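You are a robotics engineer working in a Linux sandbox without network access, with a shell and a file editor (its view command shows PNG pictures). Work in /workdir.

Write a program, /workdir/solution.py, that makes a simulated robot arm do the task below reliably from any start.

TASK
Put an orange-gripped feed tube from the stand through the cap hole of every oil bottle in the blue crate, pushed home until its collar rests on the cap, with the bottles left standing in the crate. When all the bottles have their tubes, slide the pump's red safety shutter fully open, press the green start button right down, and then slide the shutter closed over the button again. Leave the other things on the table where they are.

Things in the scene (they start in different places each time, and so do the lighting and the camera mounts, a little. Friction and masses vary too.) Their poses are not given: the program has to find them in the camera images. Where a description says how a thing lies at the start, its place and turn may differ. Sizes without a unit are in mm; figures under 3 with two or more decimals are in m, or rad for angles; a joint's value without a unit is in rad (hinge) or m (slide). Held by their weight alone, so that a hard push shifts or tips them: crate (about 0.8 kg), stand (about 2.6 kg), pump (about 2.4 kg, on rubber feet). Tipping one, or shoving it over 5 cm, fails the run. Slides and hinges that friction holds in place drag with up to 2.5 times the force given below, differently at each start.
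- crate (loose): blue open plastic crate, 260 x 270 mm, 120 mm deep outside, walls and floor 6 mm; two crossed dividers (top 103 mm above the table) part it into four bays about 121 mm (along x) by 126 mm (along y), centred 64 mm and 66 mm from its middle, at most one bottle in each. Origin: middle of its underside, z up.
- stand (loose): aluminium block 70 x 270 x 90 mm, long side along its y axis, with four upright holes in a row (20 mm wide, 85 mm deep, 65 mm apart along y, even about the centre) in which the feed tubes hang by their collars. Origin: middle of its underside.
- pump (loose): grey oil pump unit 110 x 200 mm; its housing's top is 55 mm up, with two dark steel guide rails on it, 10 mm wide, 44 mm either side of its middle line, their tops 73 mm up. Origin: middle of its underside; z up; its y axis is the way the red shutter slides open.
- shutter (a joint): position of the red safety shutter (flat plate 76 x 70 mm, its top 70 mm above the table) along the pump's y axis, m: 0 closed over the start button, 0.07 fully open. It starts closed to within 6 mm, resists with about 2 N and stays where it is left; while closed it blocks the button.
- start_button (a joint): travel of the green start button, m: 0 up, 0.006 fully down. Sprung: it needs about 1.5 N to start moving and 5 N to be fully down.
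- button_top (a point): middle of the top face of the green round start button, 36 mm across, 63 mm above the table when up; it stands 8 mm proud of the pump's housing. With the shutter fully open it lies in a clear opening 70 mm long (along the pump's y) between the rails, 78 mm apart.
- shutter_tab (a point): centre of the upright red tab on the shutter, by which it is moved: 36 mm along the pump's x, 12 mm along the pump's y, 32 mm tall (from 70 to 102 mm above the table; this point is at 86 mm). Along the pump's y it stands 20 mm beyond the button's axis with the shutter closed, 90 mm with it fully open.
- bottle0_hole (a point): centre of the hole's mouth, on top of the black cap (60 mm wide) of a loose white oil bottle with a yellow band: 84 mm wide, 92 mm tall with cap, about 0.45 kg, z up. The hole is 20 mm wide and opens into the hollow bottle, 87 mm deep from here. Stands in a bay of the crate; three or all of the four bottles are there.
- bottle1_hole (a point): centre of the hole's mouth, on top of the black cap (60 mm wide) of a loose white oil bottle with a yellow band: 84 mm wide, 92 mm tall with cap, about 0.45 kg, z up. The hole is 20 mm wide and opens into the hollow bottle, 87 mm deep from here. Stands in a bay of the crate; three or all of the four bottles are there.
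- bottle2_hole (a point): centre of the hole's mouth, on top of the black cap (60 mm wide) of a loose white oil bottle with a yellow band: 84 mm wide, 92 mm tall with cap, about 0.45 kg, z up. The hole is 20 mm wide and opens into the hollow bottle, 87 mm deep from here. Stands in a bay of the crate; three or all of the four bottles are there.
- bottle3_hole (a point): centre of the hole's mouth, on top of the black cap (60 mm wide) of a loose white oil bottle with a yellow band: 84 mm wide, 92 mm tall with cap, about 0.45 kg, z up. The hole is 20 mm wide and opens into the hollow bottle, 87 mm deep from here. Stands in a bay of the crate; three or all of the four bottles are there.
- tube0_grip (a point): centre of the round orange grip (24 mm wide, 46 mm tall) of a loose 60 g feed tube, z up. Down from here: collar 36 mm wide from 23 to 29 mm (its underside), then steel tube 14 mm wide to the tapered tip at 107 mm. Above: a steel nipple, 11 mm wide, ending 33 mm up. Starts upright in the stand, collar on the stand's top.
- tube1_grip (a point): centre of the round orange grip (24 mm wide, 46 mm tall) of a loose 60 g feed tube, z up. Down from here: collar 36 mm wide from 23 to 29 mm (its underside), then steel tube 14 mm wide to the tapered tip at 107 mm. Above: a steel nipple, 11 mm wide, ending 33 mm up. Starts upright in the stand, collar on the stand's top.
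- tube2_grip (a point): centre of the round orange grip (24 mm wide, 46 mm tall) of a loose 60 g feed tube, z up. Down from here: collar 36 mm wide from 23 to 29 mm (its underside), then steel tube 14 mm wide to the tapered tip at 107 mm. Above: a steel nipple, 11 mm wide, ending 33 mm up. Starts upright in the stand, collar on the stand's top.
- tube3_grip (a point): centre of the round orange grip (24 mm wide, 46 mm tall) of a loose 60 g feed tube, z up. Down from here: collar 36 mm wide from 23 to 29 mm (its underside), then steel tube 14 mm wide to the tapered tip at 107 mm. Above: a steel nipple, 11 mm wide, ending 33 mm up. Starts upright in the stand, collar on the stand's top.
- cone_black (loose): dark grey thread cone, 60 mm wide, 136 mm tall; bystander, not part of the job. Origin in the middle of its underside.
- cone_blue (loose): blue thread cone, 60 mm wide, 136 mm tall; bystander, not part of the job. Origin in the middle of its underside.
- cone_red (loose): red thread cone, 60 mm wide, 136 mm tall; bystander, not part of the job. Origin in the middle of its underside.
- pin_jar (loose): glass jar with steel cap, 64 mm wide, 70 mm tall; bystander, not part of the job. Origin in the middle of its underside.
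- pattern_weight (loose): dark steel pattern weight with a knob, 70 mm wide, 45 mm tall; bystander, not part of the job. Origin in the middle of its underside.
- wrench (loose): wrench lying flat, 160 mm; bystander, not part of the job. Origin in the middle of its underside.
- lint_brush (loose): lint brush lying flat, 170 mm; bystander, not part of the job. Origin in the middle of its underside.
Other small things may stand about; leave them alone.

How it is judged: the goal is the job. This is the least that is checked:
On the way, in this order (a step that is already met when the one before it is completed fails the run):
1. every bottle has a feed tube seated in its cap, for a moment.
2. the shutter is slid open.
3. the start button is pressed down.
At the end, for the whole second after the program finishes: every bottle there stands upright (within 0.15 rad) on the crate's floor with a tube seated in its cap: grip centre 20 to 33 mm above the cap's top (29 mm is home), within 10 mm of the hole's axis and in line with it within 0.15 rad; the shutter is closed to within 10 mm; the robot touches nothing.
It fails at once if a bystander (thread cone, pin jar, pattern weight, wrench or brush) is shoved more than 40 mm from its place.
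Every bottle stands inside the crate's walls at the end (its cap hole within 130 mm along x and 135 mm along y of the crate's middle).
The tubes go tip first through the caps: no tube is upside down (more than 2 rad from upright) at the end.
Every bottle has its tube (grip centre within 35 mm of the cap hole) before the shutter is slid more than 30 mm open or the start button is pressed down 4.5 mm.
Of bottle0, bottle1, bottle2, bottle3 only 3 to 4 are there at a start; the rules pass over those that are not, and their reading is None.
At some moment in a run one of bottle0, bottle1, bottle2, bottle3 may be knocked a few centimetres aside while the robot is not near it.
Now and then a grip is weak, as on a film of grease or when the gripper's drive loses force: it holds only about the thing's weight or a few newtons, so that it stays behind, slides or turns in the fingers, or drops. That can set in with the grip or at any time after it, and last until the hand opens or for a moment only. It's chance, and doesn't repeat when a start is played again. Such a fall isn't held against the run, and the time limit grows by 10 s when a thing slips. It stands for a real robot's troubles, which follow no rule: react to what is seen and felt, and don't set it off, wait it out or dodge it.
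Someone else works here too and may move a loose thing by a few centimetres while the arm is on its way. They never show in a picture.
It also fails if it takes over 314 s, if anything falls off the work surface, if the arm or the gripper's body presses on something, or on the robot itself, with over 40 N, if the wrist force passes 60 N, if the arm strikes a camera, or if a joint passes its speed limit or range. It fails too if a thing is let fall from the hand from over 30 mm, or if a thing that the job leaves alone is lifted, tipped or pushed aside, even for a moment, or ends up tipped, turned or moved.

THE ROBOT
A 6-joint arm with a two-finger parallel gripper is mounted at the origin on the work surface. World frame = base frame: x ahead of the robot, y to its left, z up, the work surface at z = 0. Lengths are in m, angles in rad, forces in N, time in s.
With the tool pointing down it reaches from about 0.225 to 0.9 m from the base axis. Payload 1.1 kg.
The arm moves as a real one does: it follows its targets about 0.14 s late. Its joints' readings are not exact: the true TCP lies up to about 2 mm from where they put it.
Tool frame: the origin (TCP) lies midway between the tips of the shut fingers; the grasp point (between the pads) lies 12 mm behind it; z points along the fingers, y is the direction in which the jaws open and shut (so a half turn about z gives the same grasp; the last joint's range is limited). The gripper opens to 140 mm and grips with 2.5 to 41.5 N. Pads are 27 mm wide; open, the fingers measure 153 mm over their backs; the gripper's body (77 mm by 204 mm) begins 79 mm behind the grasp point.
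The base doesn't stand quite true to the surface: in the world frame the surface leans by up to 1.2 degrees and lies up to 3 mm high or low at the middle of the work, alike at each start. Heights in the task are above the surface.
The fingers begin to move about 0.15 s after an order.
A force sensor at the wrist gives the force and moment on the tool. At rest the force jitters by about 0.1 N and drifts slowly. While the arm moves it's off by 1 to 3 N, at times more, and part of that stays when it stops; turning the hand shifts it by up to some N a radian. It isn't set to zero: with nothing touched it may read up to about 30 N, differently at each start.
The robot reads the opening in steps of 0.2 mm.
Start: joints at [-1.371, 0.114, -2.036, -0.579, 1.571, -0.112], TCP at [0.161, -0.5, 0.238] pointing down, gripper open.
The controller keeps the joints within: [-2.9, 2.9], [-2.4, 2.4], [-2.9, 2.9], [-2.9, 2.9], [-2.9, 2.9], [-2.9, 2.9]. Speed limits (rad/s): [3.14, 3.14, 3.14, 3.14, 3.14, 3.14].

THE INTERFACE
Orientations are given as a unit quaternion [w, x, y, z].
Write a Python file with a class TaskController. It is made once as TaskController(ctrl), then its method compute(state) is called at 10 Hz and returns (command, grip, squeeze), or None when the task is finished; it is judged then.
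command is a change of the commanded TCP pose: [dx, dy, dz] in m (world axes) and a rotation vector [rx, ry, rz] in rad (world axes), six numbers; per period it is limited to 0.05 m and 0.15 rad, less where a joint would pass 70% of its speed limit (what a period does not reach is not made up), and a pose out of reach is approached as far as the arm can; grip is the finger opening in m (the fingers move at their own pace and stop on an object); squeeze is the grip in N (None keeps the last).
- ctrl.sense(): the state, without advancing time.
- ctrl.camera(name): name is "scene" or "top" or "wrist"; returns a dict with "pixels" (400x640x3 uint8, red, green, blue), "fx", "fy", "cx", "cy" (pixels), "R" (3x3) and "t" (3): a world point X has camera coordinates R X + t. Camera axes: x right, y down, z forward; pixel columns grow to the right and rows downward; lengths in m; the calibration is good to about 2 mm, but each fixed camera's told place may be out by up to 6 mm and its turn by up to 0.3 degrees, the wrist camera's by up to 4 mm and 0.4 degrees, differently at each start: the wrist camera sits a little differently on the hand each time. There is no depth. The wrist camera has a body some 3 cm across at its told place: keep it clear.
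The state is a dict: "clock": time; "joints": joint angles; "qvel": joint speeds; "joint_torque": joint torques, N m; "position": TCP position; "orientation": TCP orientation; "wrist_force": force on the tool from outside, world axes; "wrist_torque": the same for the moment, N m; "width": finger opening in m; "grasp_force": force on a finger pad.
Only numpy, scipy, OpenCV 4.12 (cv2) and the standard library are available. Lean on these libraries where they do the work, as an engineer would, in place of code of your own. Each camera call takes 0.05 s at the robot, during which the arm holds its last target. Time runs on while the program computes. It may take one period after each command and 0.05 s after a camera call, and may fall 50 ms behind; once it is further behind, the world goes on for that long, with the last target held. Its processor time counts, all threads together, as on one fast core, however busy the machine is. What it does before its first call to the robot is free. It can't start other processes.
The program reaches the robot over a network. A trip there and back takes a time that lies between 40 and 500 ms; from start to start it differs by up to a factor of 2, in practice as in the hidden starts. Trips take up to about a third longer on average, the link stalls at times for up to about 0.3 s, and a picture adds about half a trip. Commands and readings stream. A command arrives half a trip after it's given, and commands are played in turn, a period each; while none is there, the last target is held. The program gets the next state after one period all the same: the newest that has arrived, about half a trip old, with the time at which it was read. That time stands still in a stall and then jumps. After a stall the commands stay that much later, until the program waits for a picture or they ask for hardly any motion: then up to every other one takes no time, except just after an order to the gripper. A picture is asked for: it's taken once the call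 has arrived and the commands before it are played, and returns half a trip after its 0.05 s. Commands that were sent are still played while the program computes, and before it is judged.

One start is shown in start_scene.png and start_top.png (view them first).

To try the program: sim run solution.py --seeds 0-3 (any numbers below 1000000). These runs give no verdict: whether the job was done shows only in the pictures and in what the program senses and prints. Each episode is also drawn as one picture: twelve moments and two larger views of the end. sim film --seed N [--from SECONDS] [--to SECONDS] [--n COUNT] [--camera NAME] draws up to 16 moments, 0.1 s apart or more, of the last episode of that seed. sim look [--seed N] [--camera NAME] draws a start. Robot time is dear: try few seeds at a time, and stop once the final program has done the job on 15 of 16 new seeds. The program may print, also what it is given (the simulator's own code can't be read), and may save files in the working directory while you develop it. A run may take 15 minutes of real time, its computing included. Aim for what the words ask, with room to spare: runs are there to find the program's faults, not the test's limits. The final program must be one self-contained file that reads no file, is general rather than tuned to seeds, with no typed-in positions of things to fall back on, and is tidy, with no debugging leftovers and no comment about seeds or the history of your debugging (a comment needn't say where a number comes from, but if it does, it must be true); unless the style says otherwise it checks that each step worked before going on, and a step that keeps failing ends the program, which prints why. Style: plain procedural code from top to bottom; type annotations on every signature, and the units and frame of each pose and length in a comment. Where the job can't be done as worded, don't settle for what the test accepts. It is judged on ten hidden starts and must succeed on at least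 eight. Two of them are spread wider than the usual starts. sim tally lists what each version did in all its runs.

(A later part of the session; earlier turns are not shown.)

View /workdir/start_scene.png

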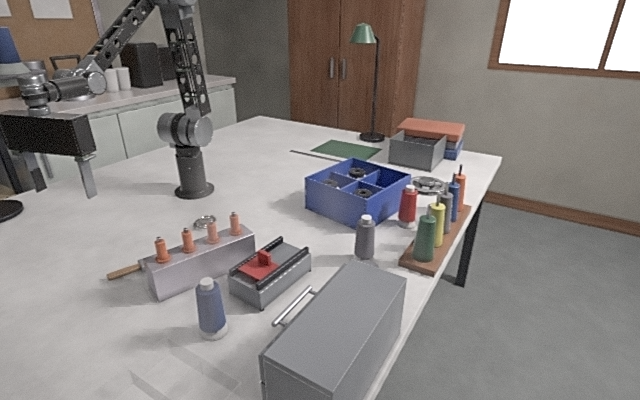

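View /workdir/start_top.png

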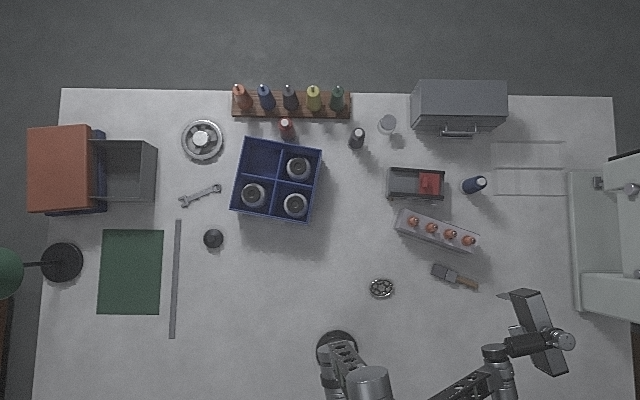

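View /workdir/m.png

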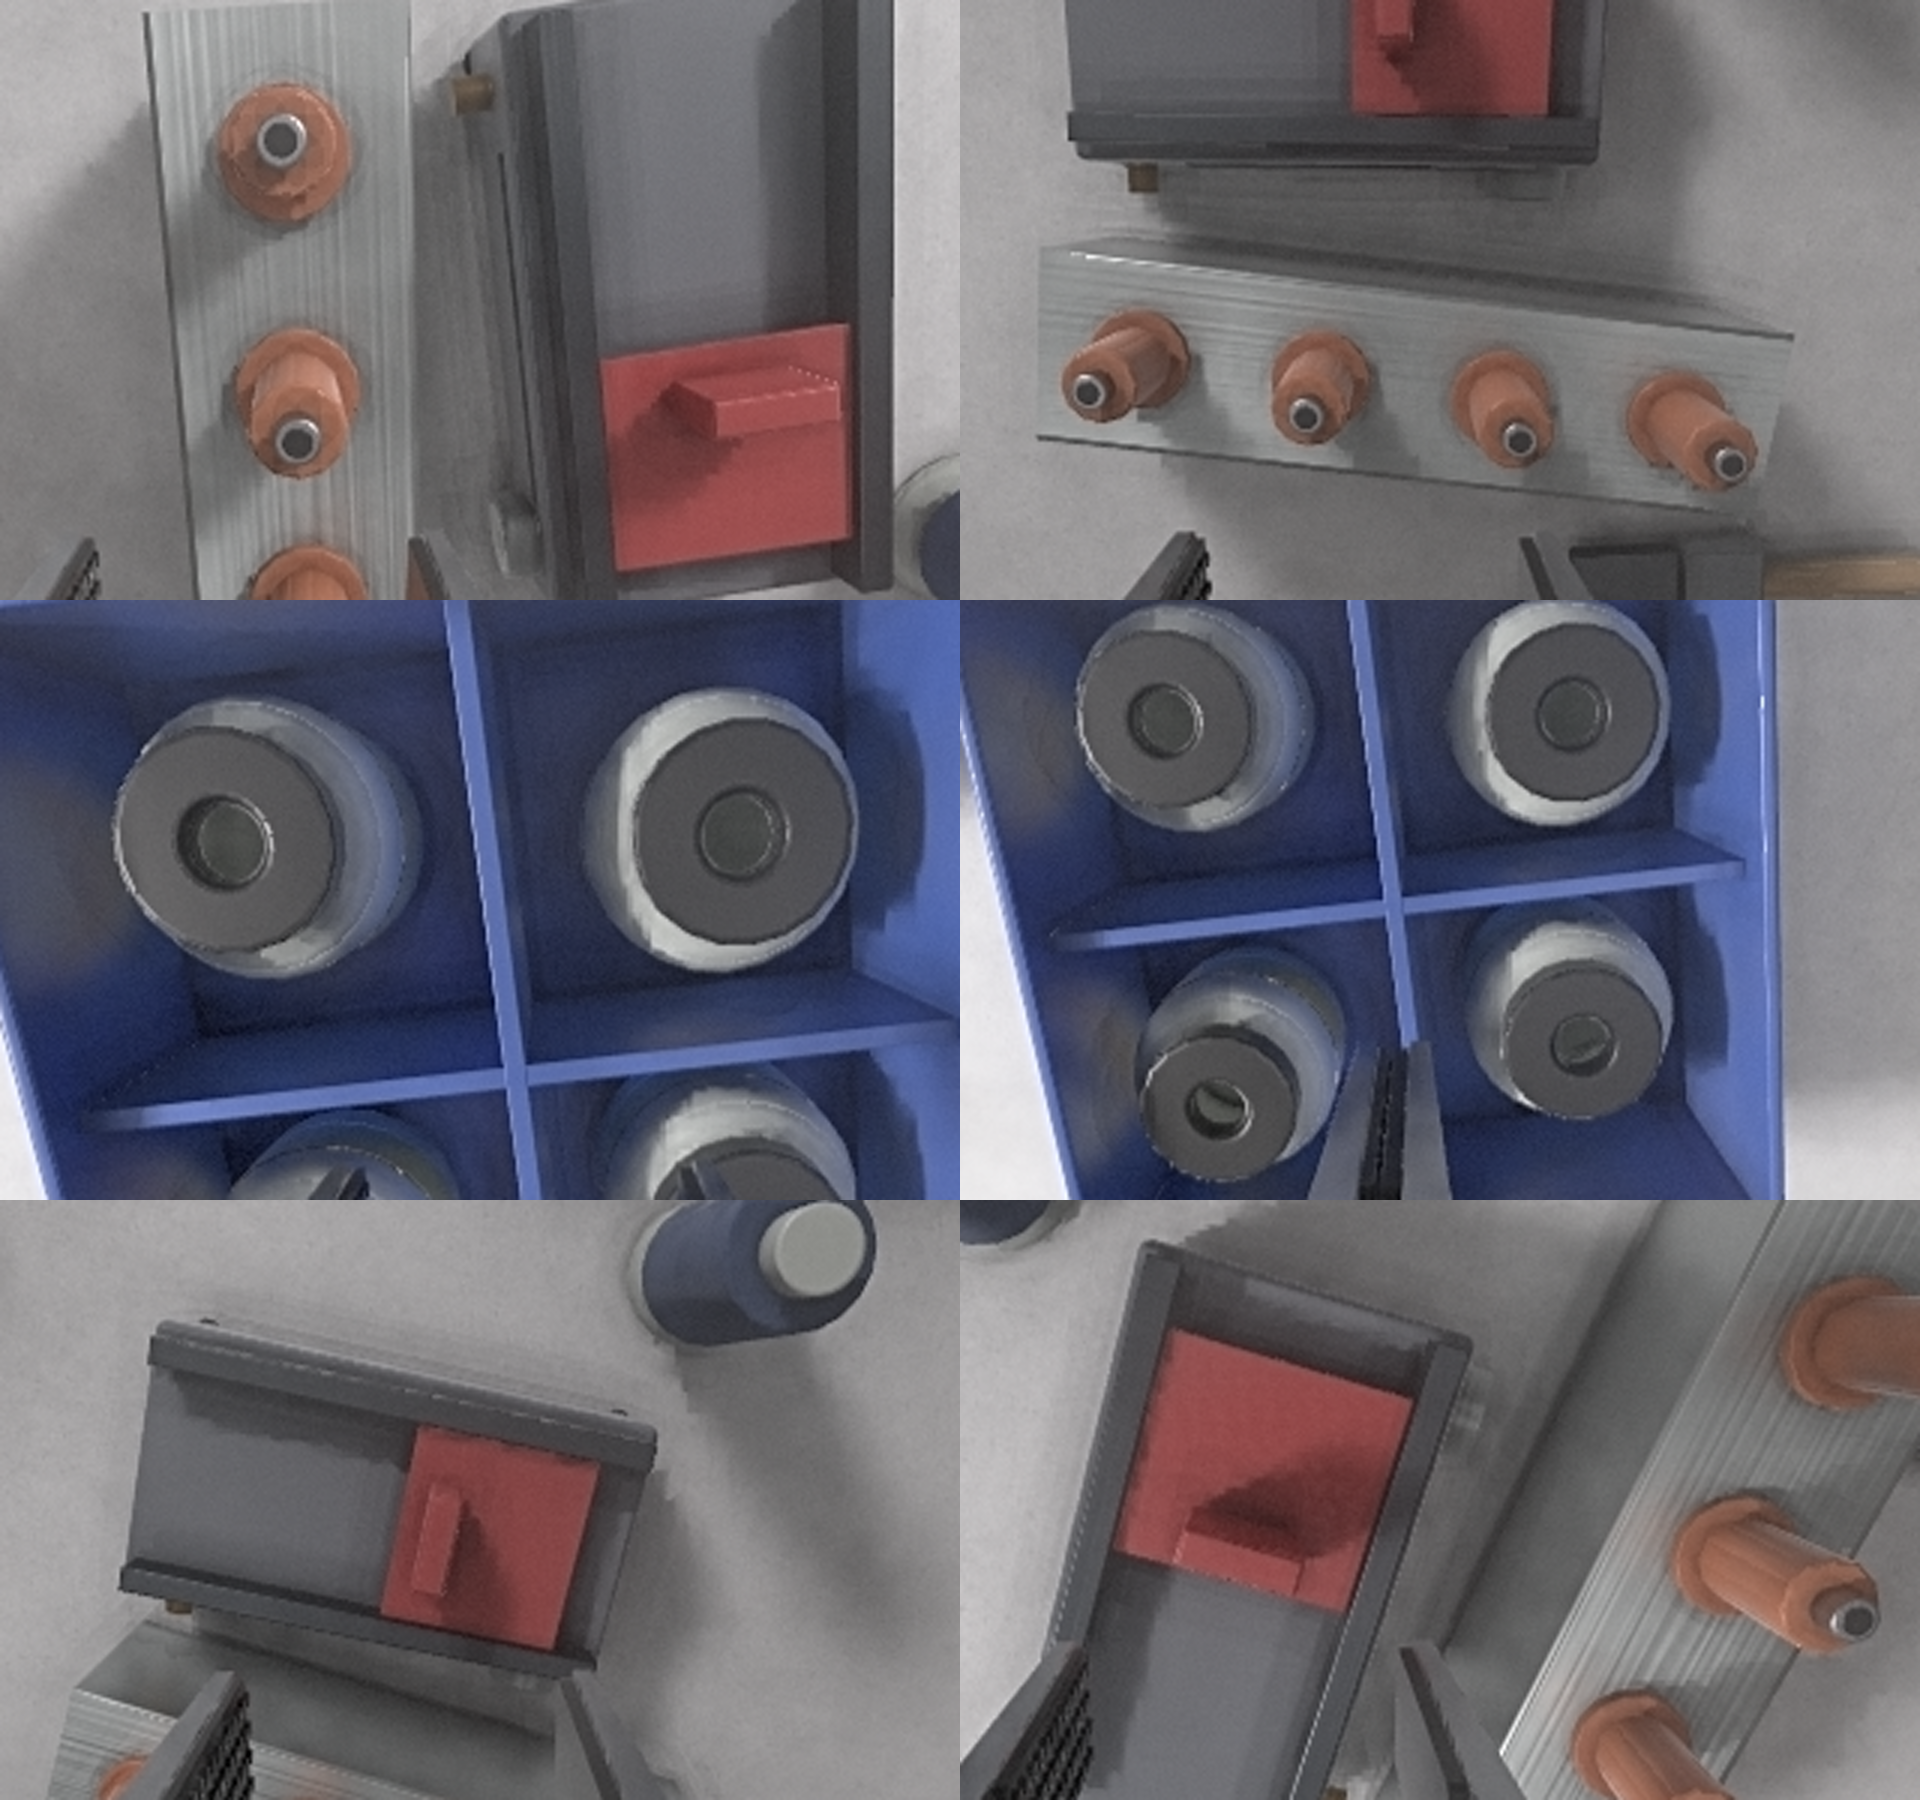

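```bash
cd /workdir; cat > dev/a1.py <<'E'
import cv2,numpy as np,pickle
from scipy.spatial.transform import Rotation as Rot
np.set_printoptions(precision=4,suppress=True,linewidth=150)
L=pickle.load(open('dev/p1.pkl','rb'))
W=[(c,s) for n,c,s in L if n=='wrist']
for c,s in W:
    R=Rot.from_quat(s['orientation'],scalar_first=True).as_matrix();C=-c['R'].T@c['t']
    print(R.T@(C-s['position']),Rot.from_matrix(R.T@c['R'].T).as_rotvec())
def ortho(c,cen,half,res):
    K=np.array([[c['fx'],0,c['cx']],[0,c['fy'],c['cy']],[0,0,1]]);R=c['R']
    H=K@np.c_[R[:,0]*res,R[:,1]*res,R@(np.array(cen)-[half,half,0])+c['t']]
    n=int(2*half/res)+1
    return cv2.warpPerspective(c['pixels'],H,(n,n),flags=cv2.WARP_INVERSE_MAP|cv2.INTER_CUBIC)
rows=[np.hstack([ortho(W[i][0],[.357,-.29,.152],.12,.0005) for i in range(4)]),np.hstack([ortho(W[i][0],[.49,.213,.098],.12,.0005) for i in range(7,11)])]
cv2.imwrite('m.png',np.vstack(rows)[...,::-1])
for i,pts in ((3,[(308,97),(340,98),(328,178),(470,210),(460,175),(478,185)]),):
    h=cv2.cvtColor(W[i][0]['pixels'],cv2.COLOR_RGB2HSV)
    for p in pts: print(p,W[i][0]['pixels'][p[1],p[0]],h[p[1],p[0]])
im=[cv2.imread(f'pics/look_{i}.png') for i in range(1,7)]+[W[i][0]['pixels'][...,::-1].copy() for i in (0,3,6)]
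out=[]
for I in im:
    h=cv2.cvtColor(cv2.GaussianBlur(I,(3,3),0),cv2.COLOR_BGR2HSV).astype(int);H=(h[...,0]+90)%180-90
    o=I//3
    o[(H>=4)&(H<=13)&(h[...,1]>95)]=(0,160,255);o[(H>=-8)&(H<4)&(h[...,1]>100)]=(0,0,255);o[(h[...,0]>105)&(h[...,0]<125)&(h[...,1]>90)]=(255,0,0)
    out.append(o)
cv2.imwrite('m2.png',np.vstack([np.hstack(out[i:i+3]) for i in (0,3,6)]))
E
python3 dev/a1.py
```

View /workdir/m.png

View /workdir/m2.png

```text
[ 0.0756  0.0037 -0.1732] [-0.2023 -0.2025  1.5624]
[ 0.0756  0.0036 -0.1732] [-0.2024 -0.2025  1.5621]
[ 0.0755  0.0036 -0.1732] [-0.2025 -0.2024  1.5622]
[ 0.0755  0.0036 -0.1732] [-0.2025 -0.2024  1.5622]
[ 0.0755  0.0036 -0.1732] [-0.2024 -0.2024  1.5622]
[ 0.0755  0.0036 -0.1731] [-0.2024 -0.2025  1.5622]
[ 0.0755  0.0035 -0.1732] [-0.2023 -0.2025  1.5622]
[ 0.0755  0.0037 -0.1732] [-0.2023 -0.2025  1.5623]
[ 0.0755  0.0036 -0.1731] [-0.2024 -0.2025  1.5621]
[ 0.0755  0.0036 -0.1731] [-0.2024 -0.2025  1.5622]
[ 0.0755  0.0035 -0.1732] [-0.2023 -0.2026  1.5622]
[ 0.0755  0.0036 -0.1731] [-0.2024 -0.2025  1.5622]
(308, 97) [148 109  96] [  7  90 148]
(340, 98) [162 114  97] [  8 102 162]
(328, 178) [174 120 100] [  8 108 174]
(470, 210) [151  77  77] [  0 125 151]
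(460, 175) [124  57  57] [  0 138 124]
(478, 185) [158  78  79] [  0 129 158]
```

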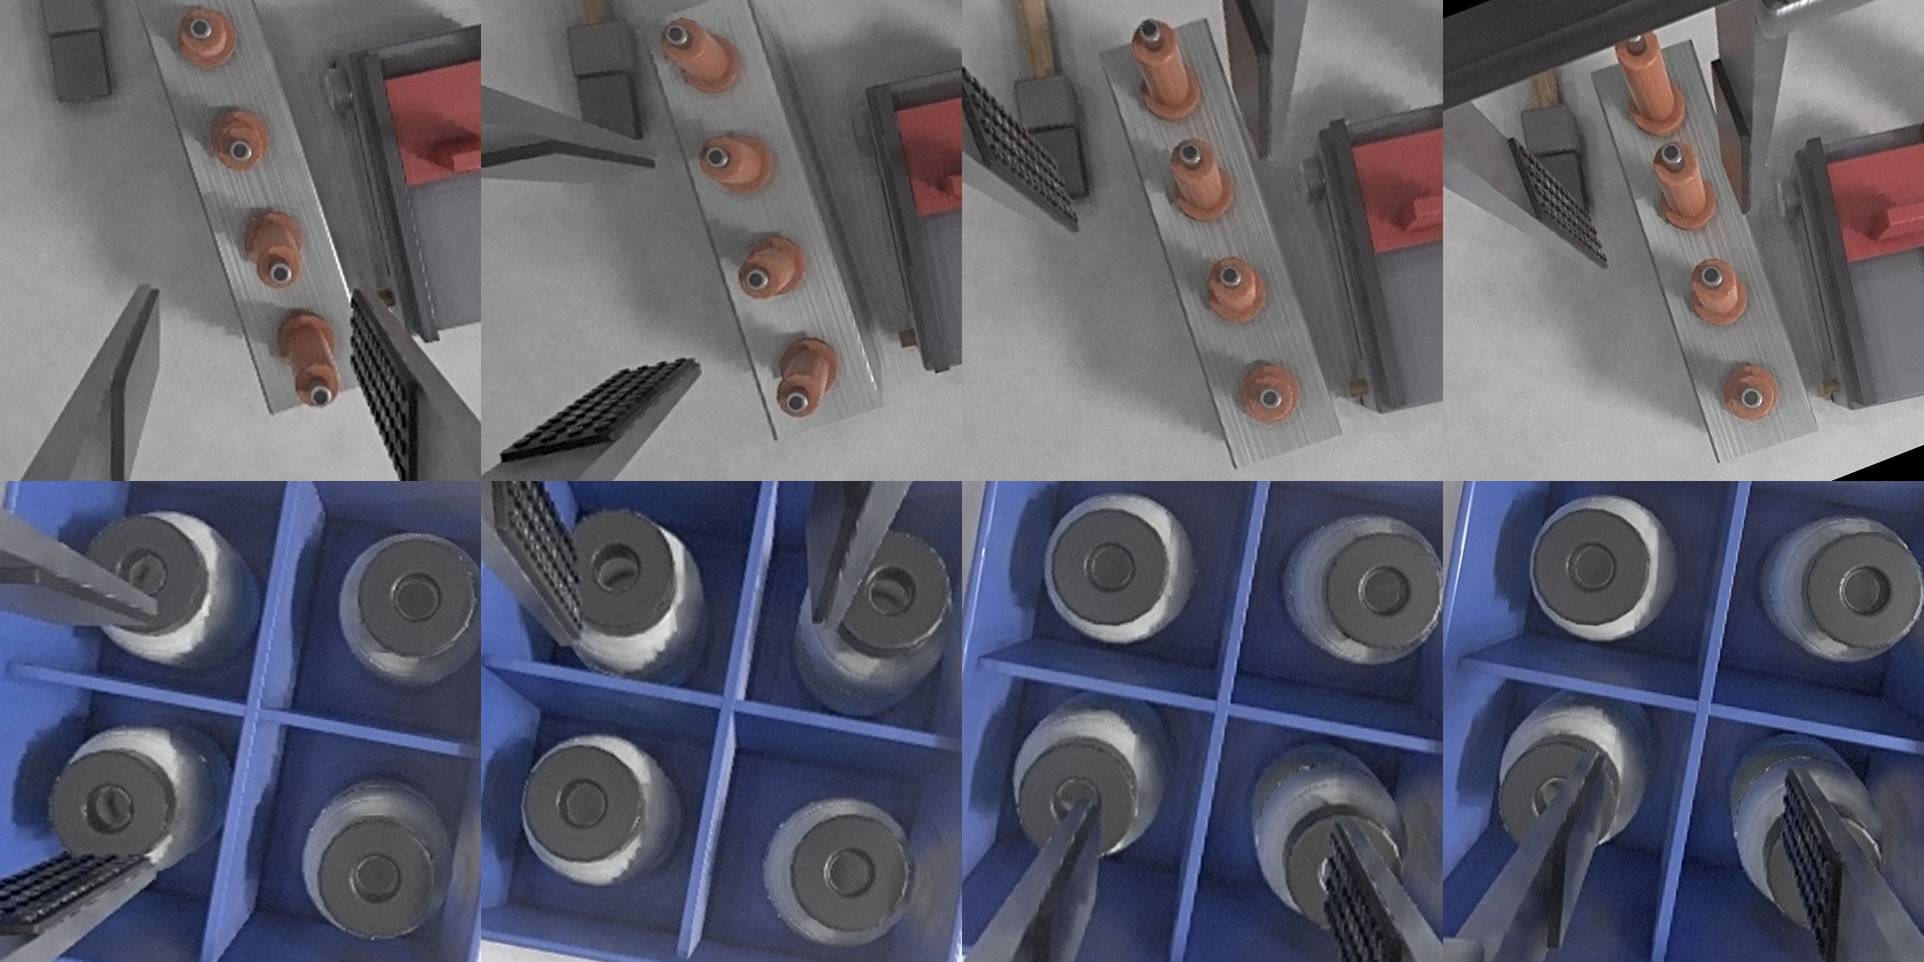

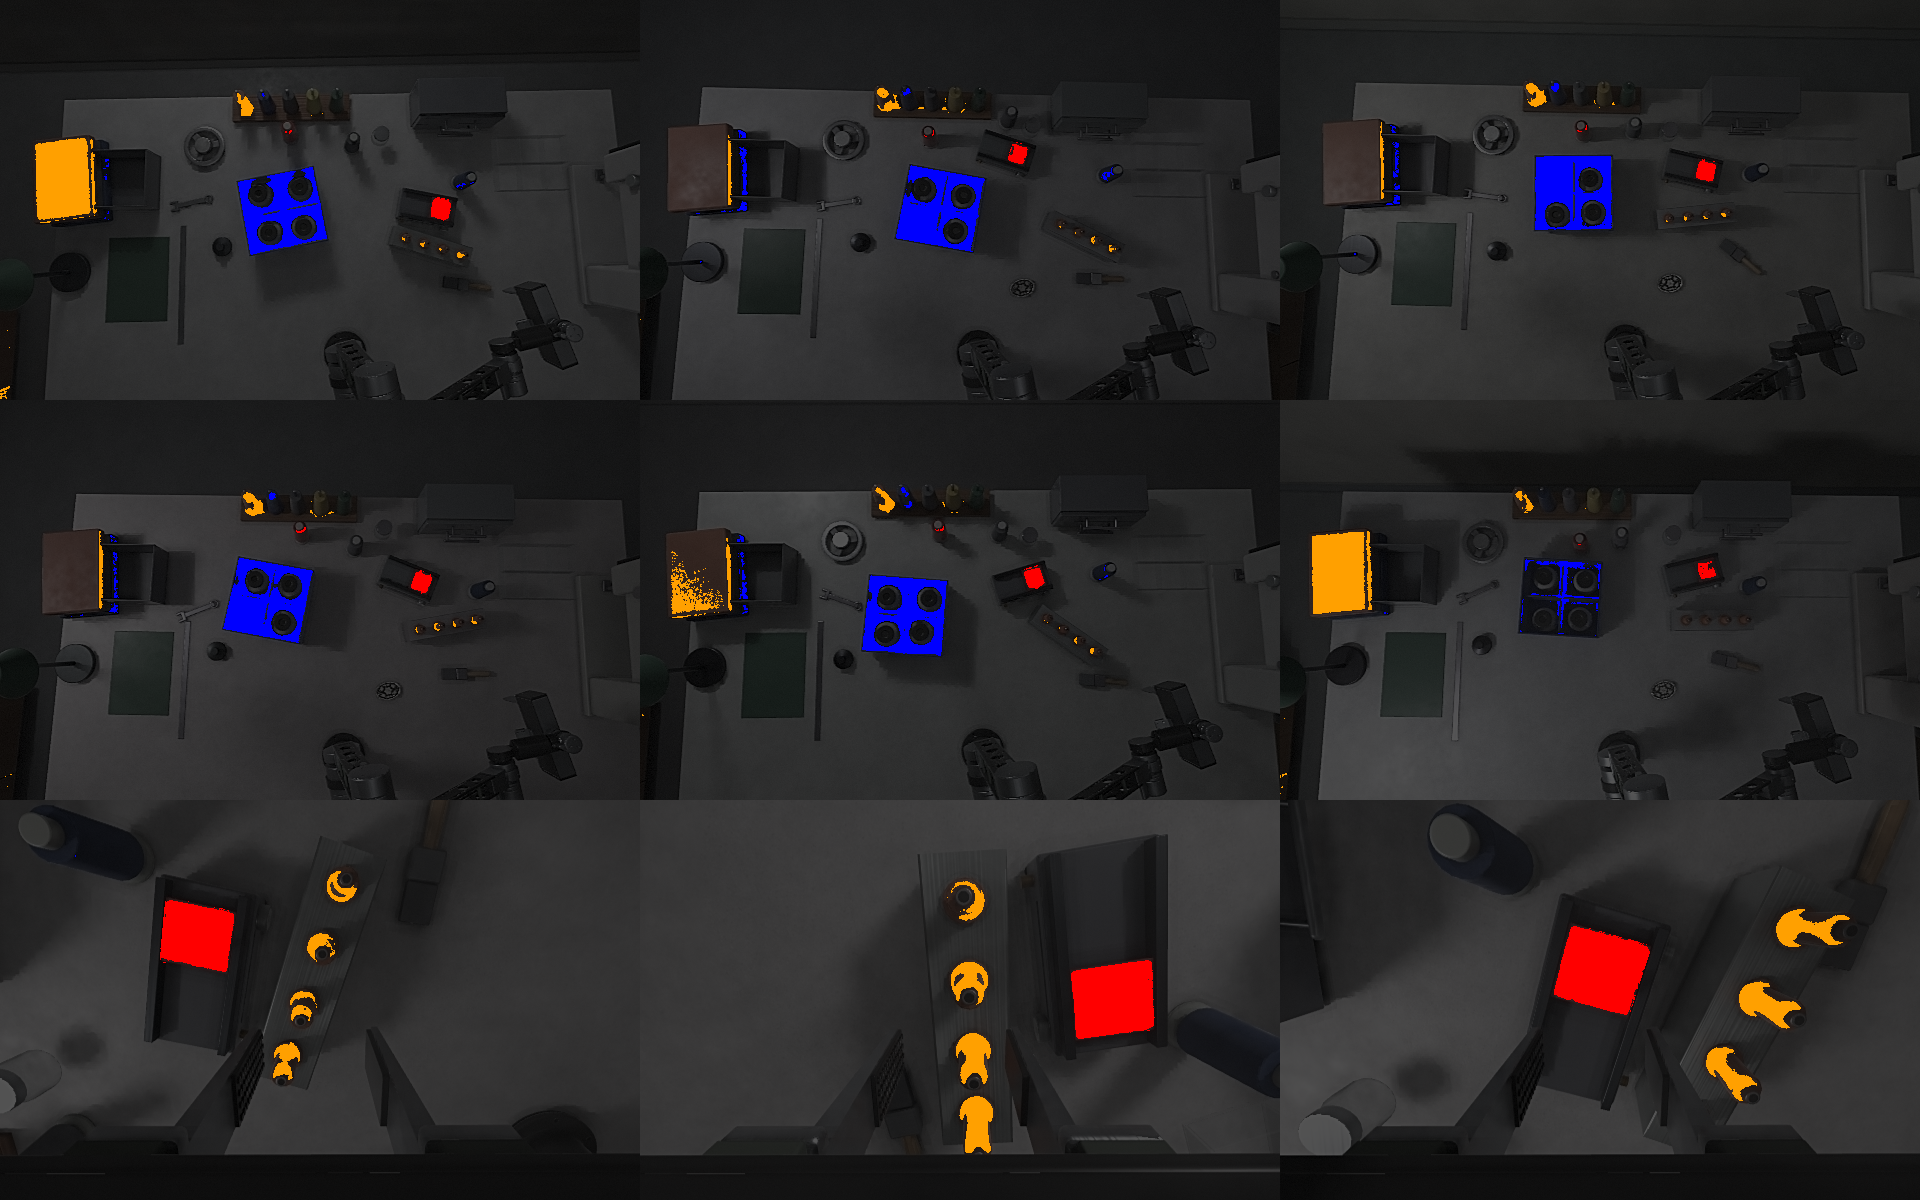

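```bash
cd /workdir; cat > dev/a2.py <<'E'
import cv2,numpy as np,pickle,time
from scipy.spatial.transform import Rotation as Rot
from scipy.optimize import least_squares
from scipy import ndimage
np.set_printoptions(precision=4,suppress=True,linewidth=150)
L=pickle.load(open('dev/p1.pkl','rb'))
W=[c for n,c,s in L if n=='wrist']
def Kof(c): return np.array([[c['fx'],0,c['cx']],[0,c['fy'],c['cy']],[0,0,1]])
def ortho(c,cen,half,res):
    R=c['R'];H=Kof(c)@np.c_[R[:,0]*res,R[:,1]*res,R@(np.array(cen)-[half,half,0])+c['t']]
    n=int(round(2*half/res))+1
    return cv2.warpPerspective(c['pixels'],H,(n,n),flags=cv2.WARP_INVERSE_MAP|cv2.INTER_CUBIC,borderMode=cv2.BORDER_REPLICATE)
def proj(c,X):
    p=(np.array(X)@c['R'].T+c['t'])@Kof(c).T;return p[...,:2]/p[...,2:]
def peaks(s,th,w):
    m=(s==cv2.dilate(s,np.ones((w,w))))&(s>th);ij=np.argwhere(m);return ij[np.argsort(-s[m])]
def nipples(c,cen):
    res=.0005;half=.16;im=ortho(c,cen,half,res);g=im[...,1].astype(np.float32)
    r=np.hypot(*np.mgrid[-11:12,-11:12])*res
    T=np.interp(r,[.003,.0043,.005,.0062],[0,1,1,.5]).astype(np.float32)
    s=cv2.matchTemplate(np.pad(g,11,mode='edge'),T,cv2.TM_CCOEFF_NORMED)
    h=cv2.cvtColor(im,cv2.COLOR_RGB2HSV);o=cv2.inRange(h,(4,55,30),(14,255,255))/255
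    near=cv2.blur(o,(41,41))
    out=[]
    for i,j in peaks(s*(near>.2),.4,41):
        w=np.clip(s[i-3:i+4,j-3:j+4]-.7*s[i,j],0,None);di,dj=np.array(ndimage.center_of_mass(w))-3
        out.append(np.array(cen)+[(j+dj)*res-half,(i+di)*res-half,0]);print('  nip',out[-1],s[i,j],near[i,j])
    return out
def caps(c,cen):
    res=.001;half=.17;im=ortho(c,cen,half,res);g=cv2.GaussianBlur(im.astype(np.float32).mean(2),(0,0),.7)
    z=cv2.Sobel(g,-1,1,0)/8+1j*cv2.Sobel(g,-1,0,1)/8;e=z*z/(abs(z)**2+4)
    y,x=np.mgrid[-34:35,-34:35];r=np.hypot(x,y);d=np.exp(2j*np.arctan2(y,x))
    ring=lambda R:(lambda w:w/w.sum())(np.exp(-((r-R)/1.2)**2))
    k=(ring(30)+ring(10))/2*d;flat=((r>13.5)&(r<26.5))*1.;flat/=flat.sum()
    s=cv2.filter2D(e.real,-1,k.real)+cv2.filter2D(e.imag,-1,k.imag)-cv2.filter2D(abs(e),-1,flat)*.7
    out=[]
    for i,j in peaks(s,.1,61):
        p=np.array(cen)+[j*res-half,i*res-half,0]
        a=np.linspace(0,2*np.pi,90,endpoint=False);u=np.c_[np.cos(a),np.sin(a),0*a];rr=np.arange(.005,.036,.00025)
        uv=proj(c,p+u[:,None]*rr[None,:,None]).astype(np.float32)
        P=cv2.remap(c['pixels'].astype(np.float32),uv[...,0],uv[...,1],cv2.INTER_CUBIC)
        face=np.median(P[:,(rr>.015)&(rr<.025)],axis=(0,1));dev=abs(P-face).mean(2)>9
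        m=np.searchsorted(rr,.02);ro=rr[m+dev[:,m:].argmax(1)];ri=rr[m-dev[:,m::-1].argmax(1)]
        oo=abs(ro-.03)<.004;ii=abs(ri-.0105)<.004
        f=lambda q:np.r_[(ro-q[2]-u[:,:2]@q[:2])[oo],(ri-q[3]-u[:,:2]@q[:2])[ii]]
        q=least_squares(f,[0,0,.03,.0105],loss='cauchy',f_scale=.0004)
        n=(abs(q.fun)<.0008).mean()*len(q.fun)/180
        print('  cap',p,round(s[i,j],2),q.x*1000,round(n,2),face)
        if n>.45: out.append(p+[*q.x[:2],0])
    return out
obs=[]
for i in range(12):
    t=time.time();print(i)
    for p in (nipples(W[i],[.357,-.29,.152]) if i<7 else caps(W[i],[.49,.213,.098])): obs.append((i,p,proj(W[i],p)))
    print(time.time()-t)
from scipy.cluster.hierarchy import fclusterdata
P=np.array([o[1] for o in obs]);lab=fclusterdata(P,.02,'distance')-1;n=lab.max()+1;print(lab)
P0=np.array([P[lab==k].mean(0) for k in range(n)])
def f(q):
    X=P0+np.c_[q[10:].reshape(-1,2),np.zeros(n)];X[:,2]+=q[6]+q[7]*(X[:,0]-.45)+q[8]*X[:,1]
    D=Rot.from_rotvec(q[3:6]).as_matrix();r=[]
    for (i,p,uv),k in zip(obs,lab):
        c=W[i];x=D@(c['R']@X[k]+c['t'])+q[:3];x=x/x[2];x[:2]*=1+q[9]*(x[:2]@x[:2]);r+=list((Kof(c)@x)[:2]-uv)
    return np.r_[r,q[:3]/.003*.5,q[3:6]/.005*.5,q[9]*kk]
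for kk in (1e4,0):
  q=least_squares(f,np.zeros(10+2*n),loss='soft_l1',f_scale=.5,x_scale=.003);print(q.x[:10]);print(q.fun[:-7].reshape(-1,2).T.round(1),q.fun.std())
E
python3 dev/a2.py
```

```text
0
  nip [ 0.377 -0.273  0.152] 0.7562017 0.5270672218917312
  nip [ 0.3972 -0.2112  0.152 ] 0.69728345 0.36823319452706726
  nip [ 0.357  -0.3345  0.152 ] 0.683818 0.6835217132659132
  nip [ 0.337  -0.3963  0.152 ] 0.66898924 0.6686496133254016
  nip [ 0.3832 -0.2431  0.152 ] 0.49274716 0.7870315288518739
  nip [ 0.326  -0.3875  0.152 ] 0.44804382 0.35693039857227843
  nip [ 0.3978 -0.2308  0.152 ] 0.42591923 0.8173706127305176
  nip [ 0.2749 -0.446   0.152 ] 0.4137606 0.26174895895300415
0.044153690338134766
1
  nip [ 0.3944 -0.2085  0.152 ] 0.6879773 0.44735276621058895
  nip [ 0.3742 -0.27    0.152 ] 0.6803086 0.561570493753718
  nip [ 0.3542 -0.3316  0.152 ] 0.6709394 0.5907198096371208
  nip [ 0.3343 -0.3932  0.152 ] 0.642108 0.412849494348602
  nip [ 0.379  -0.2884  0.152 ] 0.5146293 0.5282569898869721
  nip [ 0.3711 -0.3395  0.152 ] 0.44994745 0.5710886377156454
  nip [ 0.3978 -0.2348  0.152 ] 0.446976 0.7394408090422367
  nip [ 0.3661 -0.316   0.152 ] 0.44377035 0.5639500297441999
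  nip [ 0.3395 -0.3724  0.152 ] 0.4365201 0.5330160618679358
  nip [ 0.2809 -0.4381  0.152 ] 0.43481416 0.3212373587150506
  nip [ 0.3574 -0.3893  0.152 ] 0.4242815 0.51279000594884
  nip [ 0.3944 -0.2704  0.152 ] 0.42300758 0.5229030339083879
  nip [ 0.3585 -0.372   0.152 ] 0.41242275 0.7055324211778703
0.03381228446960449
2
  nip [ 0.391  -0.2109  0.152 ] 0.7226449 0.7697798929208804
  nip [ 0.371  -0.2726  0.152 ] 0.704599 0.6656751933372993
  nip [ 0.351  -0.3341  0.152 ] 0.67229474 0.4759071980963712
  nip [ 0.3304 -0.3963  0.152 ] 0.57422656 0.2950624628197502
  nip [ 0.3358 -0.3596  0.152 ] 0.5216949 0.8173706127305176
  nip [ 0.2725 -0.3835  0.152 ] 0.47128746 0.2867340868530637
  nip [ 0.3506 -0.362   0.152 ] 0.45268074 0.7239738251041047
  nip [ 0.2647 -0.4113  0.152 ] 0.43662325 0.21891731112433077
  nip [ 0.367  -0.3107  0.152 ] 0.42020187 0.6918500892325997
0.03423166275024414
3
  nip [ 0.3911 -0.2111  0.152 ] 0.6756741 0.726948245092207
  nip [ 0.3712 -0.2726  0.152 ] 0.6708864 0.6049970255800119
  nip [ 0.3512 -0.3341  0.152 ] 0.6638769 0.47888161808447355
  nip [ 0.3623 -0.2581  0.152 ] 0.46292987 0.46044021415823916
  nip [ 0.333  -0.3848  0.152 ] 0.450043 0.7513384889946461
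  nip [ 0.3398 -0.3516  0.152 ] 0.44211915 0.8560380725758477
  nip [ 0.37   -0.3174  0.152 ] 0.4397146 0.5252825698988698
  nip [ 0.3504 -0.351   0.152 ] 0.43415475 0.7804878048780488
  nip [ 0.3309 -0.3728  0.152 ] 0.42688695 0.6609161213563356
  nip [ 0.3495 -0.3833  0.152 ] 0.40272453 0.3343248066627008
0.0251462459564209
4
  nip [ 0.3733 -0.2706  0.152 ] 0.78121185 0.32004759071980965
  nip [ 0.3533 -0.3322  0.152 ] 0.7573973 0.34205829863176684
  nip [ 0.3656 -0.381   0.152 ] 0.58194953 0.430696014277216
  nip [ 0.3413 -0.3871  0.152 ] 0.5552478 0.44616299821534805
  nip [ 0.3926 -0.2816  0.152 ] 0.4935008 0.7709696609161214
  nip [ 0.3852 -0.3443  0.152 ] 0.48799932 0.46519928613920286
  nip [ 0.3695 -0.3174  0.152 ] 0.4480733 0.36168947055324213
  nip [ 0.4081 -0.2667  0.152 ] 0.4469181 0.5258774538964902
  nip [ 0.3984 -0.3244  0.152 ] 0.4457269 0.8161808447352766
  nip [ 0.4339 -0.2228  0.152 ] 0.44198567 0.3206424747174301
  nip [ 0.3846 -0.3179  0.152 ] 0.42138433 0.5086258179654968
  nip [ 0.3791 -0.3647  0.152 ] 0.41689935 0.2992266508030934
  nip [ 0.3877 -0.2587  0.152 ] 0.4059961 0.2849494348602023
0.0287168025970459
5
  nip [ 0.3373 -0.3965  0.152 ] 0.7267903 0.405116002379536
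  nip [ 0.3772 -0.2731  0.152 ] 0.6991748 0.3010113027959548
  nip [ 0.3572 -0.3349  0.152 ] 0.6956601 0.347412254610351
  nip [ 0.3971 -0.3025  0.152 ] 0.5188576 0.7888161808447353
  nip [ 0.3382 -0.3829  0.152 ] 0.4963874 0.22724568709101725
  nip [ 0.3735 -0.3563  0.152 ] 0.45901504 0.44675788221296847
  nip [ 0.3588 -0.4098  0.152 ] 0.43731734 0.4271267102914932
  nip [ 0.3715 -0.388   0.152 ] 0.42366531 0.694824509220702
  nip [ 0.3249 -0.4441  0.152 ] 0.42207316 0.29387269482450923
  nip [ 0.361  -0.3835  0.152 ] 0.41517007 0.5163593099345628
0.029744386672973633
6
  nip [ 0.3377 -0.3968  0.152 ] 0.84926075 0.2950624628197502
  nip [ 0.3571 -0.3352  0.152 ] 0.6944283 0.2849494348602023
  nip [ 0.3772 -0.2735  0.152 ] 0.6046419 0.22903033908387865
  nip [ 0.4024 -0.3076  0.152 ] 0.4992877 0.7775133848899465
  nip [ 0.3486 -0.3981  0.152 ] 0.4855789 0.7543129089827484
  nip [ 0.3744 -0.3485  0.152 ] 0.4551536 0.7679952409280191
  nip [ 0.3438 -0.4303  0.152 ] 0.42245302 0.206424747174301
  nip [ 0.3427 -0.4429  0.152 ] 0.4199814 0.26888756692444976
  nip [ 0.387  -0.3561  0.152 ] 0.4187567 0.760261748958953
  nip [ 0.3786 -0.4019  0.152 ] 0.4141004 0.7543129089827484
0.03383040428161621
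7
  cap [0.578 0.151 0.098] 0.48 [-0.1639 -0.2025 27.9055 12.7371] 0.79 [79.0383 78.6073 81.9485]
  cap [0.558 0.293 0.098] 0.39 [-0.1102 -1.5344 27.8226 12.6853] 0.66 [82.2915 81.599  84.2258]
  cap [0.427 0.255 0.098] 0.37 [-2.7048  1.6114 27.722  12.5355] 0.54 [82.281  81.6153 83.6494]
  cap [0.444 0.14  0.098] 0.27 [-2.742  -0.6789 29.1543 12.3263] 0.39 [78.9768 78.9965 83.2512]
0.06632685661315918
8
  cap [0.422 0.255 0.098] 0.55 [-1.4367 -0.8659 27.6545 12.7325] 0.82 [82.7741 82.271  85.1611]
  cap [0.554 0.289 0.098] 0.52 [ 0.1339 -0.3166 27.6441 12.9172] 0.66 [86.1803 85.5718 88.5994]
  cap [0.439 0.14  0.098] 0.29 [-1.7236 -3.4105 28.5924 12.1349] 0.41 [75.5238 74.758  76.2028]
  cap [0.575 0.147 0.098] 0.24 [-0.2653  0.9745 28.5925 12.5089] 0.46 [76.739  76.246  79.0409]
0.06301379203796387
9
  cap [0.444 0.136 0.098] 0.55 [-0.3567  0.0425 27.5642 12.8144] 0.93 [79.7972 79.548  83.1788]
  cap [0.581 0.147 0.098] 0.46 [ 0.0826  0.6848 27.4079 13.1237] 0.76 [87.5204 86.706  88.7817]
  cap [0.428 0.25  0.098] 0.25 [-0.7971  2.8087 27.8017 12.064 ] 0.43 [79.1264 78.915  83.0566]
0.05884289741516113
10
  cap [0.444 0.136 0.098] 0.59 [-0.1167 -0.0803 27.5382 12.79  ] 0.9 [79.1881 78.9093 81.8195]
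  cap [0.581 0.148 0.098] 0.44 [ 0.0989 -0.4179 27.145  13.1382] 0.62 [91.2572 90.2251 91.7355]
0.04808378219604492
11
  cap [0.444 0.136 0.098] 0.57 [-0.3752  0.0119 27.5592 12.8411] 0.92 [79.6965 79.4654 83.1469]
  cap [0.581 0.147 0.098] 0.46 [ 0.1036  0.7108 27.3798 13.1281] 0.77 [87.2787 86.5099 88.5243]
  cap [0.427 0.254 0.098] 0.41 [-0.0186 -0.555  28.1601 12.6297] 0.73 [78.847  78.4667 81.8674]
  cap [0.561 0.29  0.098] 0.37 [-0.219  -0.6605 27.6392 13.0094] 0.65 [77.8264 76.8987 77.6878]
0.06501626968383789
[ 5  5  4  4  5  4  5  0  5  5  4  4  5  4  5  4  4  0  4  5  4  5  5  4  4  4  1  4  2  4  5  5  4  5  4  4  4  4  4  4  5  4  4  4  5  4  4  5  4
  6  4  4  5  4  5  4  4  4  4  4  4  3  4  4  4  5  4  4  4  3  3  4  4  8  7 10 10  7  8  9  8  9  8  9  8 10  7]
[-0.0065  0.0003  0.      0.0057  0.0089  0.0246 -0.0058  0.0219  0.0503 -0.    ]
[[ -0.9  18.6   8.1 -16.    5.  -29.2  20.    0.1  65.4  -7.2  38.7 -32.1 -26.2  33.   37.7  58.   -8.6  -1.9 -24.9  -2.5  -5.3   2.3  -2.    5.9
    2.7  11.1   0.   -4.2   0.   -1.4   1.5  -4.5   5.6  16.    4.1  11.5 -11.   -1.6  12.4 -15.5  -8.1  32.6 -16.  -20.9 -18.5  20.2  47.2  -2.5
   40.3  -0.   46.9  -0.2   4.5 -34.  -11.7   2.8  52.1 -29.5  16.5 -12.1   7.6 -14.3  -3.5 -53.2  -1.1 -19.1  71.4 -36.9  19.8   7.5  -0.1  36.2
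    8.6  -0.1  -0.7  -0.   -0.    0.3  -0.3   0.3   0.4  -0.6  -1.    0.3   0.4  -0.   -0.2]
 [ -0.9 -61.4 -49.8  25.8 -30.9  14.5 -42.9  -0.5   1.   -7.3  -8.9 -16.6   1.9  10.9  10.5   0.3 -15.6  -0.1   7.   14.8   4.4  61.5 -14.9  23.9
  -37.5  -4.5  -0.   -1.5  -0.   51.9  80.9 -20.3  25.1  -5.2 -38.1   0.2  53.7   5.5 -26.4 -29.8 -17.1 -12.8  -2.2 -22.7   0.1  14.9   1.1  14.2
   26.8   0.   14.3   9.6  -4.3  22.7   0.2 -45.8 -76.8   6.5 -21.   40.7  15.3   0.    9.1  29.9 -59.9  -2.5 -92.8  33.3 -39.5 -19.4   3.  -27.1
   42.9  -0.3   1.   -0.    0.2   0.5  -0.1  -0.2  -0.3   0.4   0.3  -0.2  -0.3   0.2  -0. ]] 24.473266205992548
[-0.0062 -0.0017 -0.0004  0.0136  0.0092  0.0197  0.0099  0.0214  0.0613 -0.1677]
[[ -1.1  18.3  10.3 -13.8   4.7 -27.   19.7   0.4  63.4  -9.2  40.3 -30.5 -28.2  34.6  35.7  59.7  -6.9  -0.  -23.2  -4.5  -3.7   1.7  -2.6   4.5
    1.3   9.7  -0.   -5.6  -0.   -2.7   0.7  -5.3   3.8  15.2   2.4   9.7 -12.7  -3.3  10.6 -17.3  -8.6  32.4 -16.2 -21.  -19.   20.   47.1  -3.
   40.2  -0.   46.7  -0.4   4.  -33.   -9.5   3.8  53.1 -28.5  17.5 -11.1   8.6   0.1  -2.5 -55.3  -3.2 -18.1  69.3 -39.   17.7   0.5  -7.1  34.1
    6.5   0.   -0.8  -0.3  -0.2   0.2  -0.2   0.1   0.6  -0.1  -1.4   0.    0.6  -0.1  -0.5]
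 [ -0.3 -60.8 -52.6  23.  -30.3  11.7 -42.3   0.1   0.1  -8.3  -8.6 -16.4   0.9  11.1   9.6   0.6 -15.4  -0.7   7.3  13.8   4.7  58.5 -18.   24.
  -37.4  -4.4   0.   -1.4   0.   52.   78.5 -22.7  25.9  -7.7 -37.3   1.   54.4   6.2 -25.7 -29.1 -16.5 -12.9  -2.3 -22.8   0.6  14.9   1.   14.7
   26.7   0.   14.3   9.5  -3.8  22.1  -0.1 -46.4 -77.3   6.  -21.5  40.2  14.8   0.    8.6  30.5 -59.4  -3.3 -92.3  33.8 -39.   -7.7  14.7 -26.6
   43.4  -0.4   1.3  -0.2   0.3   0.6  -0.2  -0.4  -0.5   0.9   1.   -0.3  -0.5   0.   -0. ]] 24.3003090622555
```

```bash
cd /workdir; python3 - <<'E'
s=open('dev/a2.py').read()
s=s.replace("near=cv2.blur(o,(41,41))","near=cv2.blur(o,(41,41))*(cv2.blur(o,(9,9))<.2)").replace("peaks(s*(near>.2),.4,41)","peaks(s*(near>.2),.5,81)")
s=s.replace("[.003,.0043,.005,.0062],[0,1,1,.5]","[.003,.0043,.005,.0062],[0,1,1,.3]")
s=s.replace("ring(30)+ring(10)","ring(29)+ring(11.5)").replace("(r>13.5)&(r<26.5)","(r>14.5)&(r<26)").replace("abs(ro-.03)","abs(ro-.028)").replace("ri-.0105","ri-.0125").replace("[0,0,.03,.0105]","[0,0,.028,.0125]")
open('dev/a2.py','w').write(s)
E
python3 dev/a2.py
```

```text
0
  nip [ 0.3771 -0.273   0.152 ] 0.77961755 0.5270672218917312
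  nip [ 0.357  -0.3345  0.152 ] 0.71756303 0.6835217132659132
  nip [ 0.3371 -0.3962  0.152 ] 0.7035729 0.6930398572278406
  nip [ 0.3972 -0.2113  0.152 ] 0.64321876 0.36823319452706726
0.03432965278625488
1
  nip [ 0.3945 -0.2086  0.152 ] 0.71738374 0.44735276621058895
  nip [ 0.3743 -0.27    0.152 ] 0.71678776 0.561570493753718
  nip [ 0.3543 -0.3316  0.152 ] 0.70650667 0.5907198096371208
  nip [ 0.3344 -0.3931  0.152 ] 0.6594826 0.412849494348602
0.02830052375793457
2
  nip [ 0.391  -0.2109  0.152 ] 0.7478527 0.7697798929208804
  nip [ 0.371  -0.2725  0.152 ] 0.70558345 0.6656751933372993
  nip [ 0.351  -0.3339  0.152 ] 0.67354894 0.4759071980963712
0.030769824981689453
3
  nip [ 0.3911 -0.211   0.152 ] 0.71069944 0.726948245092207
  nip [ 0.3713 -0.2725  0.152 ] 0.6815287 0.6049970255800119
  nip [ 0.3512 -0.3339  0.152 ] 0.63619703 0.4907792980368828
0.03813767433166504
4
  nip [ 0.3734 -0.2706  0.152 ] 0.69912875 0.32004759071980965
  nip [ 0.3534 -0.3322  0.152 ] 0.6750144 0.34205829863176684
0.03348684310913086
5
  nip [ 0.3374 -0.3965  0.152 ] 0.73336035 0.405116002379536
  nip [ 0.3574 -0.3349  0.152 ] 0.6770079 0.3688280785246877
  nip [ 0.3773 -0.2732  0.152 ] 0.6637947 0.3010113027959548
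0.030490636825561523
6
  nip [ 0.3377 -0.3968  0.152 ] 0.8374501 0.3194527067221892
  nip [ 0.3573 -0.3352  0.152 ] 0.6159566 0.2980368828078525
0.02720785140991211
7
  cap [0.578 0.152 0.098] 0.51 [-0.2556 -1.2985 27.8712 12.7867] 0.77 [79.0397 78.5872 81.9748]
  cap [0.558 0.292 0.098] 0.46 [-0.1304 -0.6027 27.8712 12.7311] 0.67 [82.3712 81.6966 84.2845]
  cap [0.424 0.257 0.098] 0.39 [ 0.0692 -0.2755 27.671  12.8475] 0.74 [81.3339 80.7628 82.8391]
  cap [0.442 0.138 0.098] 0.24 [-1.4048  1.4215 28.1321 12.876 ] 0.44 [78.5795 78.6009 83.0053]
0.06633591651916504
8
  cap [0.421 0.255 0.098] 0.63 [-0.5859 -0.8997 27.5943 12.8494] 0.92 [82.8186 82.3096 85.2134]
  cap [0.555 0.289 0.098] 0.5 [-0.8961 -0.2909 27.5858 12.9256] 0.67 [86.0727 85.4275 88.4009]
  cap [0.576 0.148 0.098] 0.38 [-0.9025 -0.241  27.7976 12.2523] 0.46 [76.4781 75.9959 78.8271]
  cap [0.438 0.136 0.098] 0.32 [-1.1287  0.2488 28.1202 12.8125] 0.62 [75.5073 74.7436 76.0905]
0.05698585510253906
9
  cap [0.444 0.136 0.098] 0.67 [-0.3567  0.0425 27.5642 12.8144] 0.93 [79.7972 79.548  83.1788]
  cap [0.583 0.147 0.098] 0.54 [-1.8203  0.6856 27.2883 13.0522] 0.77 [87.9615 87.0947 89.1025]
  cap [0.427 0.252 0.098] 0.28 [-0.1922  1.6394 27.9219 12.9266] 0.59 [78.9377 78.7352 82.9969]
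0.05088615417480469
10
  cap [0.444 0.136 0.098] 0.7 [-0.1167 -0.0803 27.5382 12.79  ] 0.9 [79.1881 78.9093 81.8195]
  cap [0.582 0.148 0.098] 0.57 [-0.8246 -0.4359 27.1723 13.1876] 0.57 [91.7316 90.7237 92.1272]
0.046994924545288086
11
  cap [0.444 0.136 0.098] 0.67 [-0.3752  0.0119 27.5592 12.8411] 0.92 [79.6965 79.4654 83.1469]
  cap [0.583 0.147 0.098] 0.52 [-1.8838  0.7239 27.3319 13.0191] 0.79 [87.6848 86.8962 88.9078]
  cap [0.562 0.289 0.098] 0.5 [-1.2234  0.3388 27.6757 13.0544] 0.62 [77.7893 76.7933 77.6031]
  cap [0.427 0.253 0.098] 0.49 [-0.0064  0.4242 28.105  12.6365] 0.73 [78.9795 78.6591 82.0294]
0.05797576904296875
[2 1 0 3 3 2 1 0 3 2 1 3 2 1 2 1 0 1 2 0 1 5 4 6 6 4 5 7 7 5 6 7 5 7 5 4 6]
[-0.0027 -0.0002 -0.     -0.0023 -0.0017 -0.0043 -0.002   0.01   -0.0072 -0.    ]
[[-0.  -0.1 -0.2  0.1  0.1  0.2  0.1  0.3 -0.  -0.1 -0.   0.1 -0.2 -0.1  0.1  0.  -0.1  0.  -0.   0.3 -0.1  0.  -0.3 -0.1  0.1  0.2 -0.3  0.2 -0.1
  -0.2 -0.1  0.3  0.2 -0.1 -0.2 -0.1  0. ]
 [-0.   0.   0.1 -0.2  0.1 -0.1  0.  -0.   0.1 -0.   0.2 -0.3 -0.3  0.  -0.2 -0.1 -0.1  0.1 -0.3  0.3  0.2 -0.1  0.3  0.2 -0.  -0.   0.3  0.1  0.
   0.1 -0.1  0.   0.1  0.1  0.1 -0.5  0. ]] 0.16720216638149515
[-0.0027 -0.0002 -0.     -0.0023 -0.0016 -0.0046 -0.0018  0.0098 -0.0071 -0.0033]
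[[-0.  -0.1 -0.2  0.1  0.1  0.1  0.1  0.4 -0.  -0.1 -0.   0.1 -0.2 -0.1  0.1  0.  -0.1  0.1  0.   0.2 -0.1  0.  -0.3 -0.1  0.1  0.1 -0.3  0.2 -0.1
  -0.1 -0.1  0.3  0.2 -0.1 -0.2 -0.1  0. ]
 [ 0.   0.   0.  -0.2  0.1 -0.1 -0.  -0.   0.1 -0.   0.2 -0.3 -0.3  0.1 -0.1 -0.1 -0.1  0.  -0.3  0.3  0.2 -0.1  0.3  0.1 -0.  -0.   0.3  0.1  0.
   0.1 -0.2  0.   0.1  0.1  0.1 -0.5  0. ]] 0.1663224871506465
```

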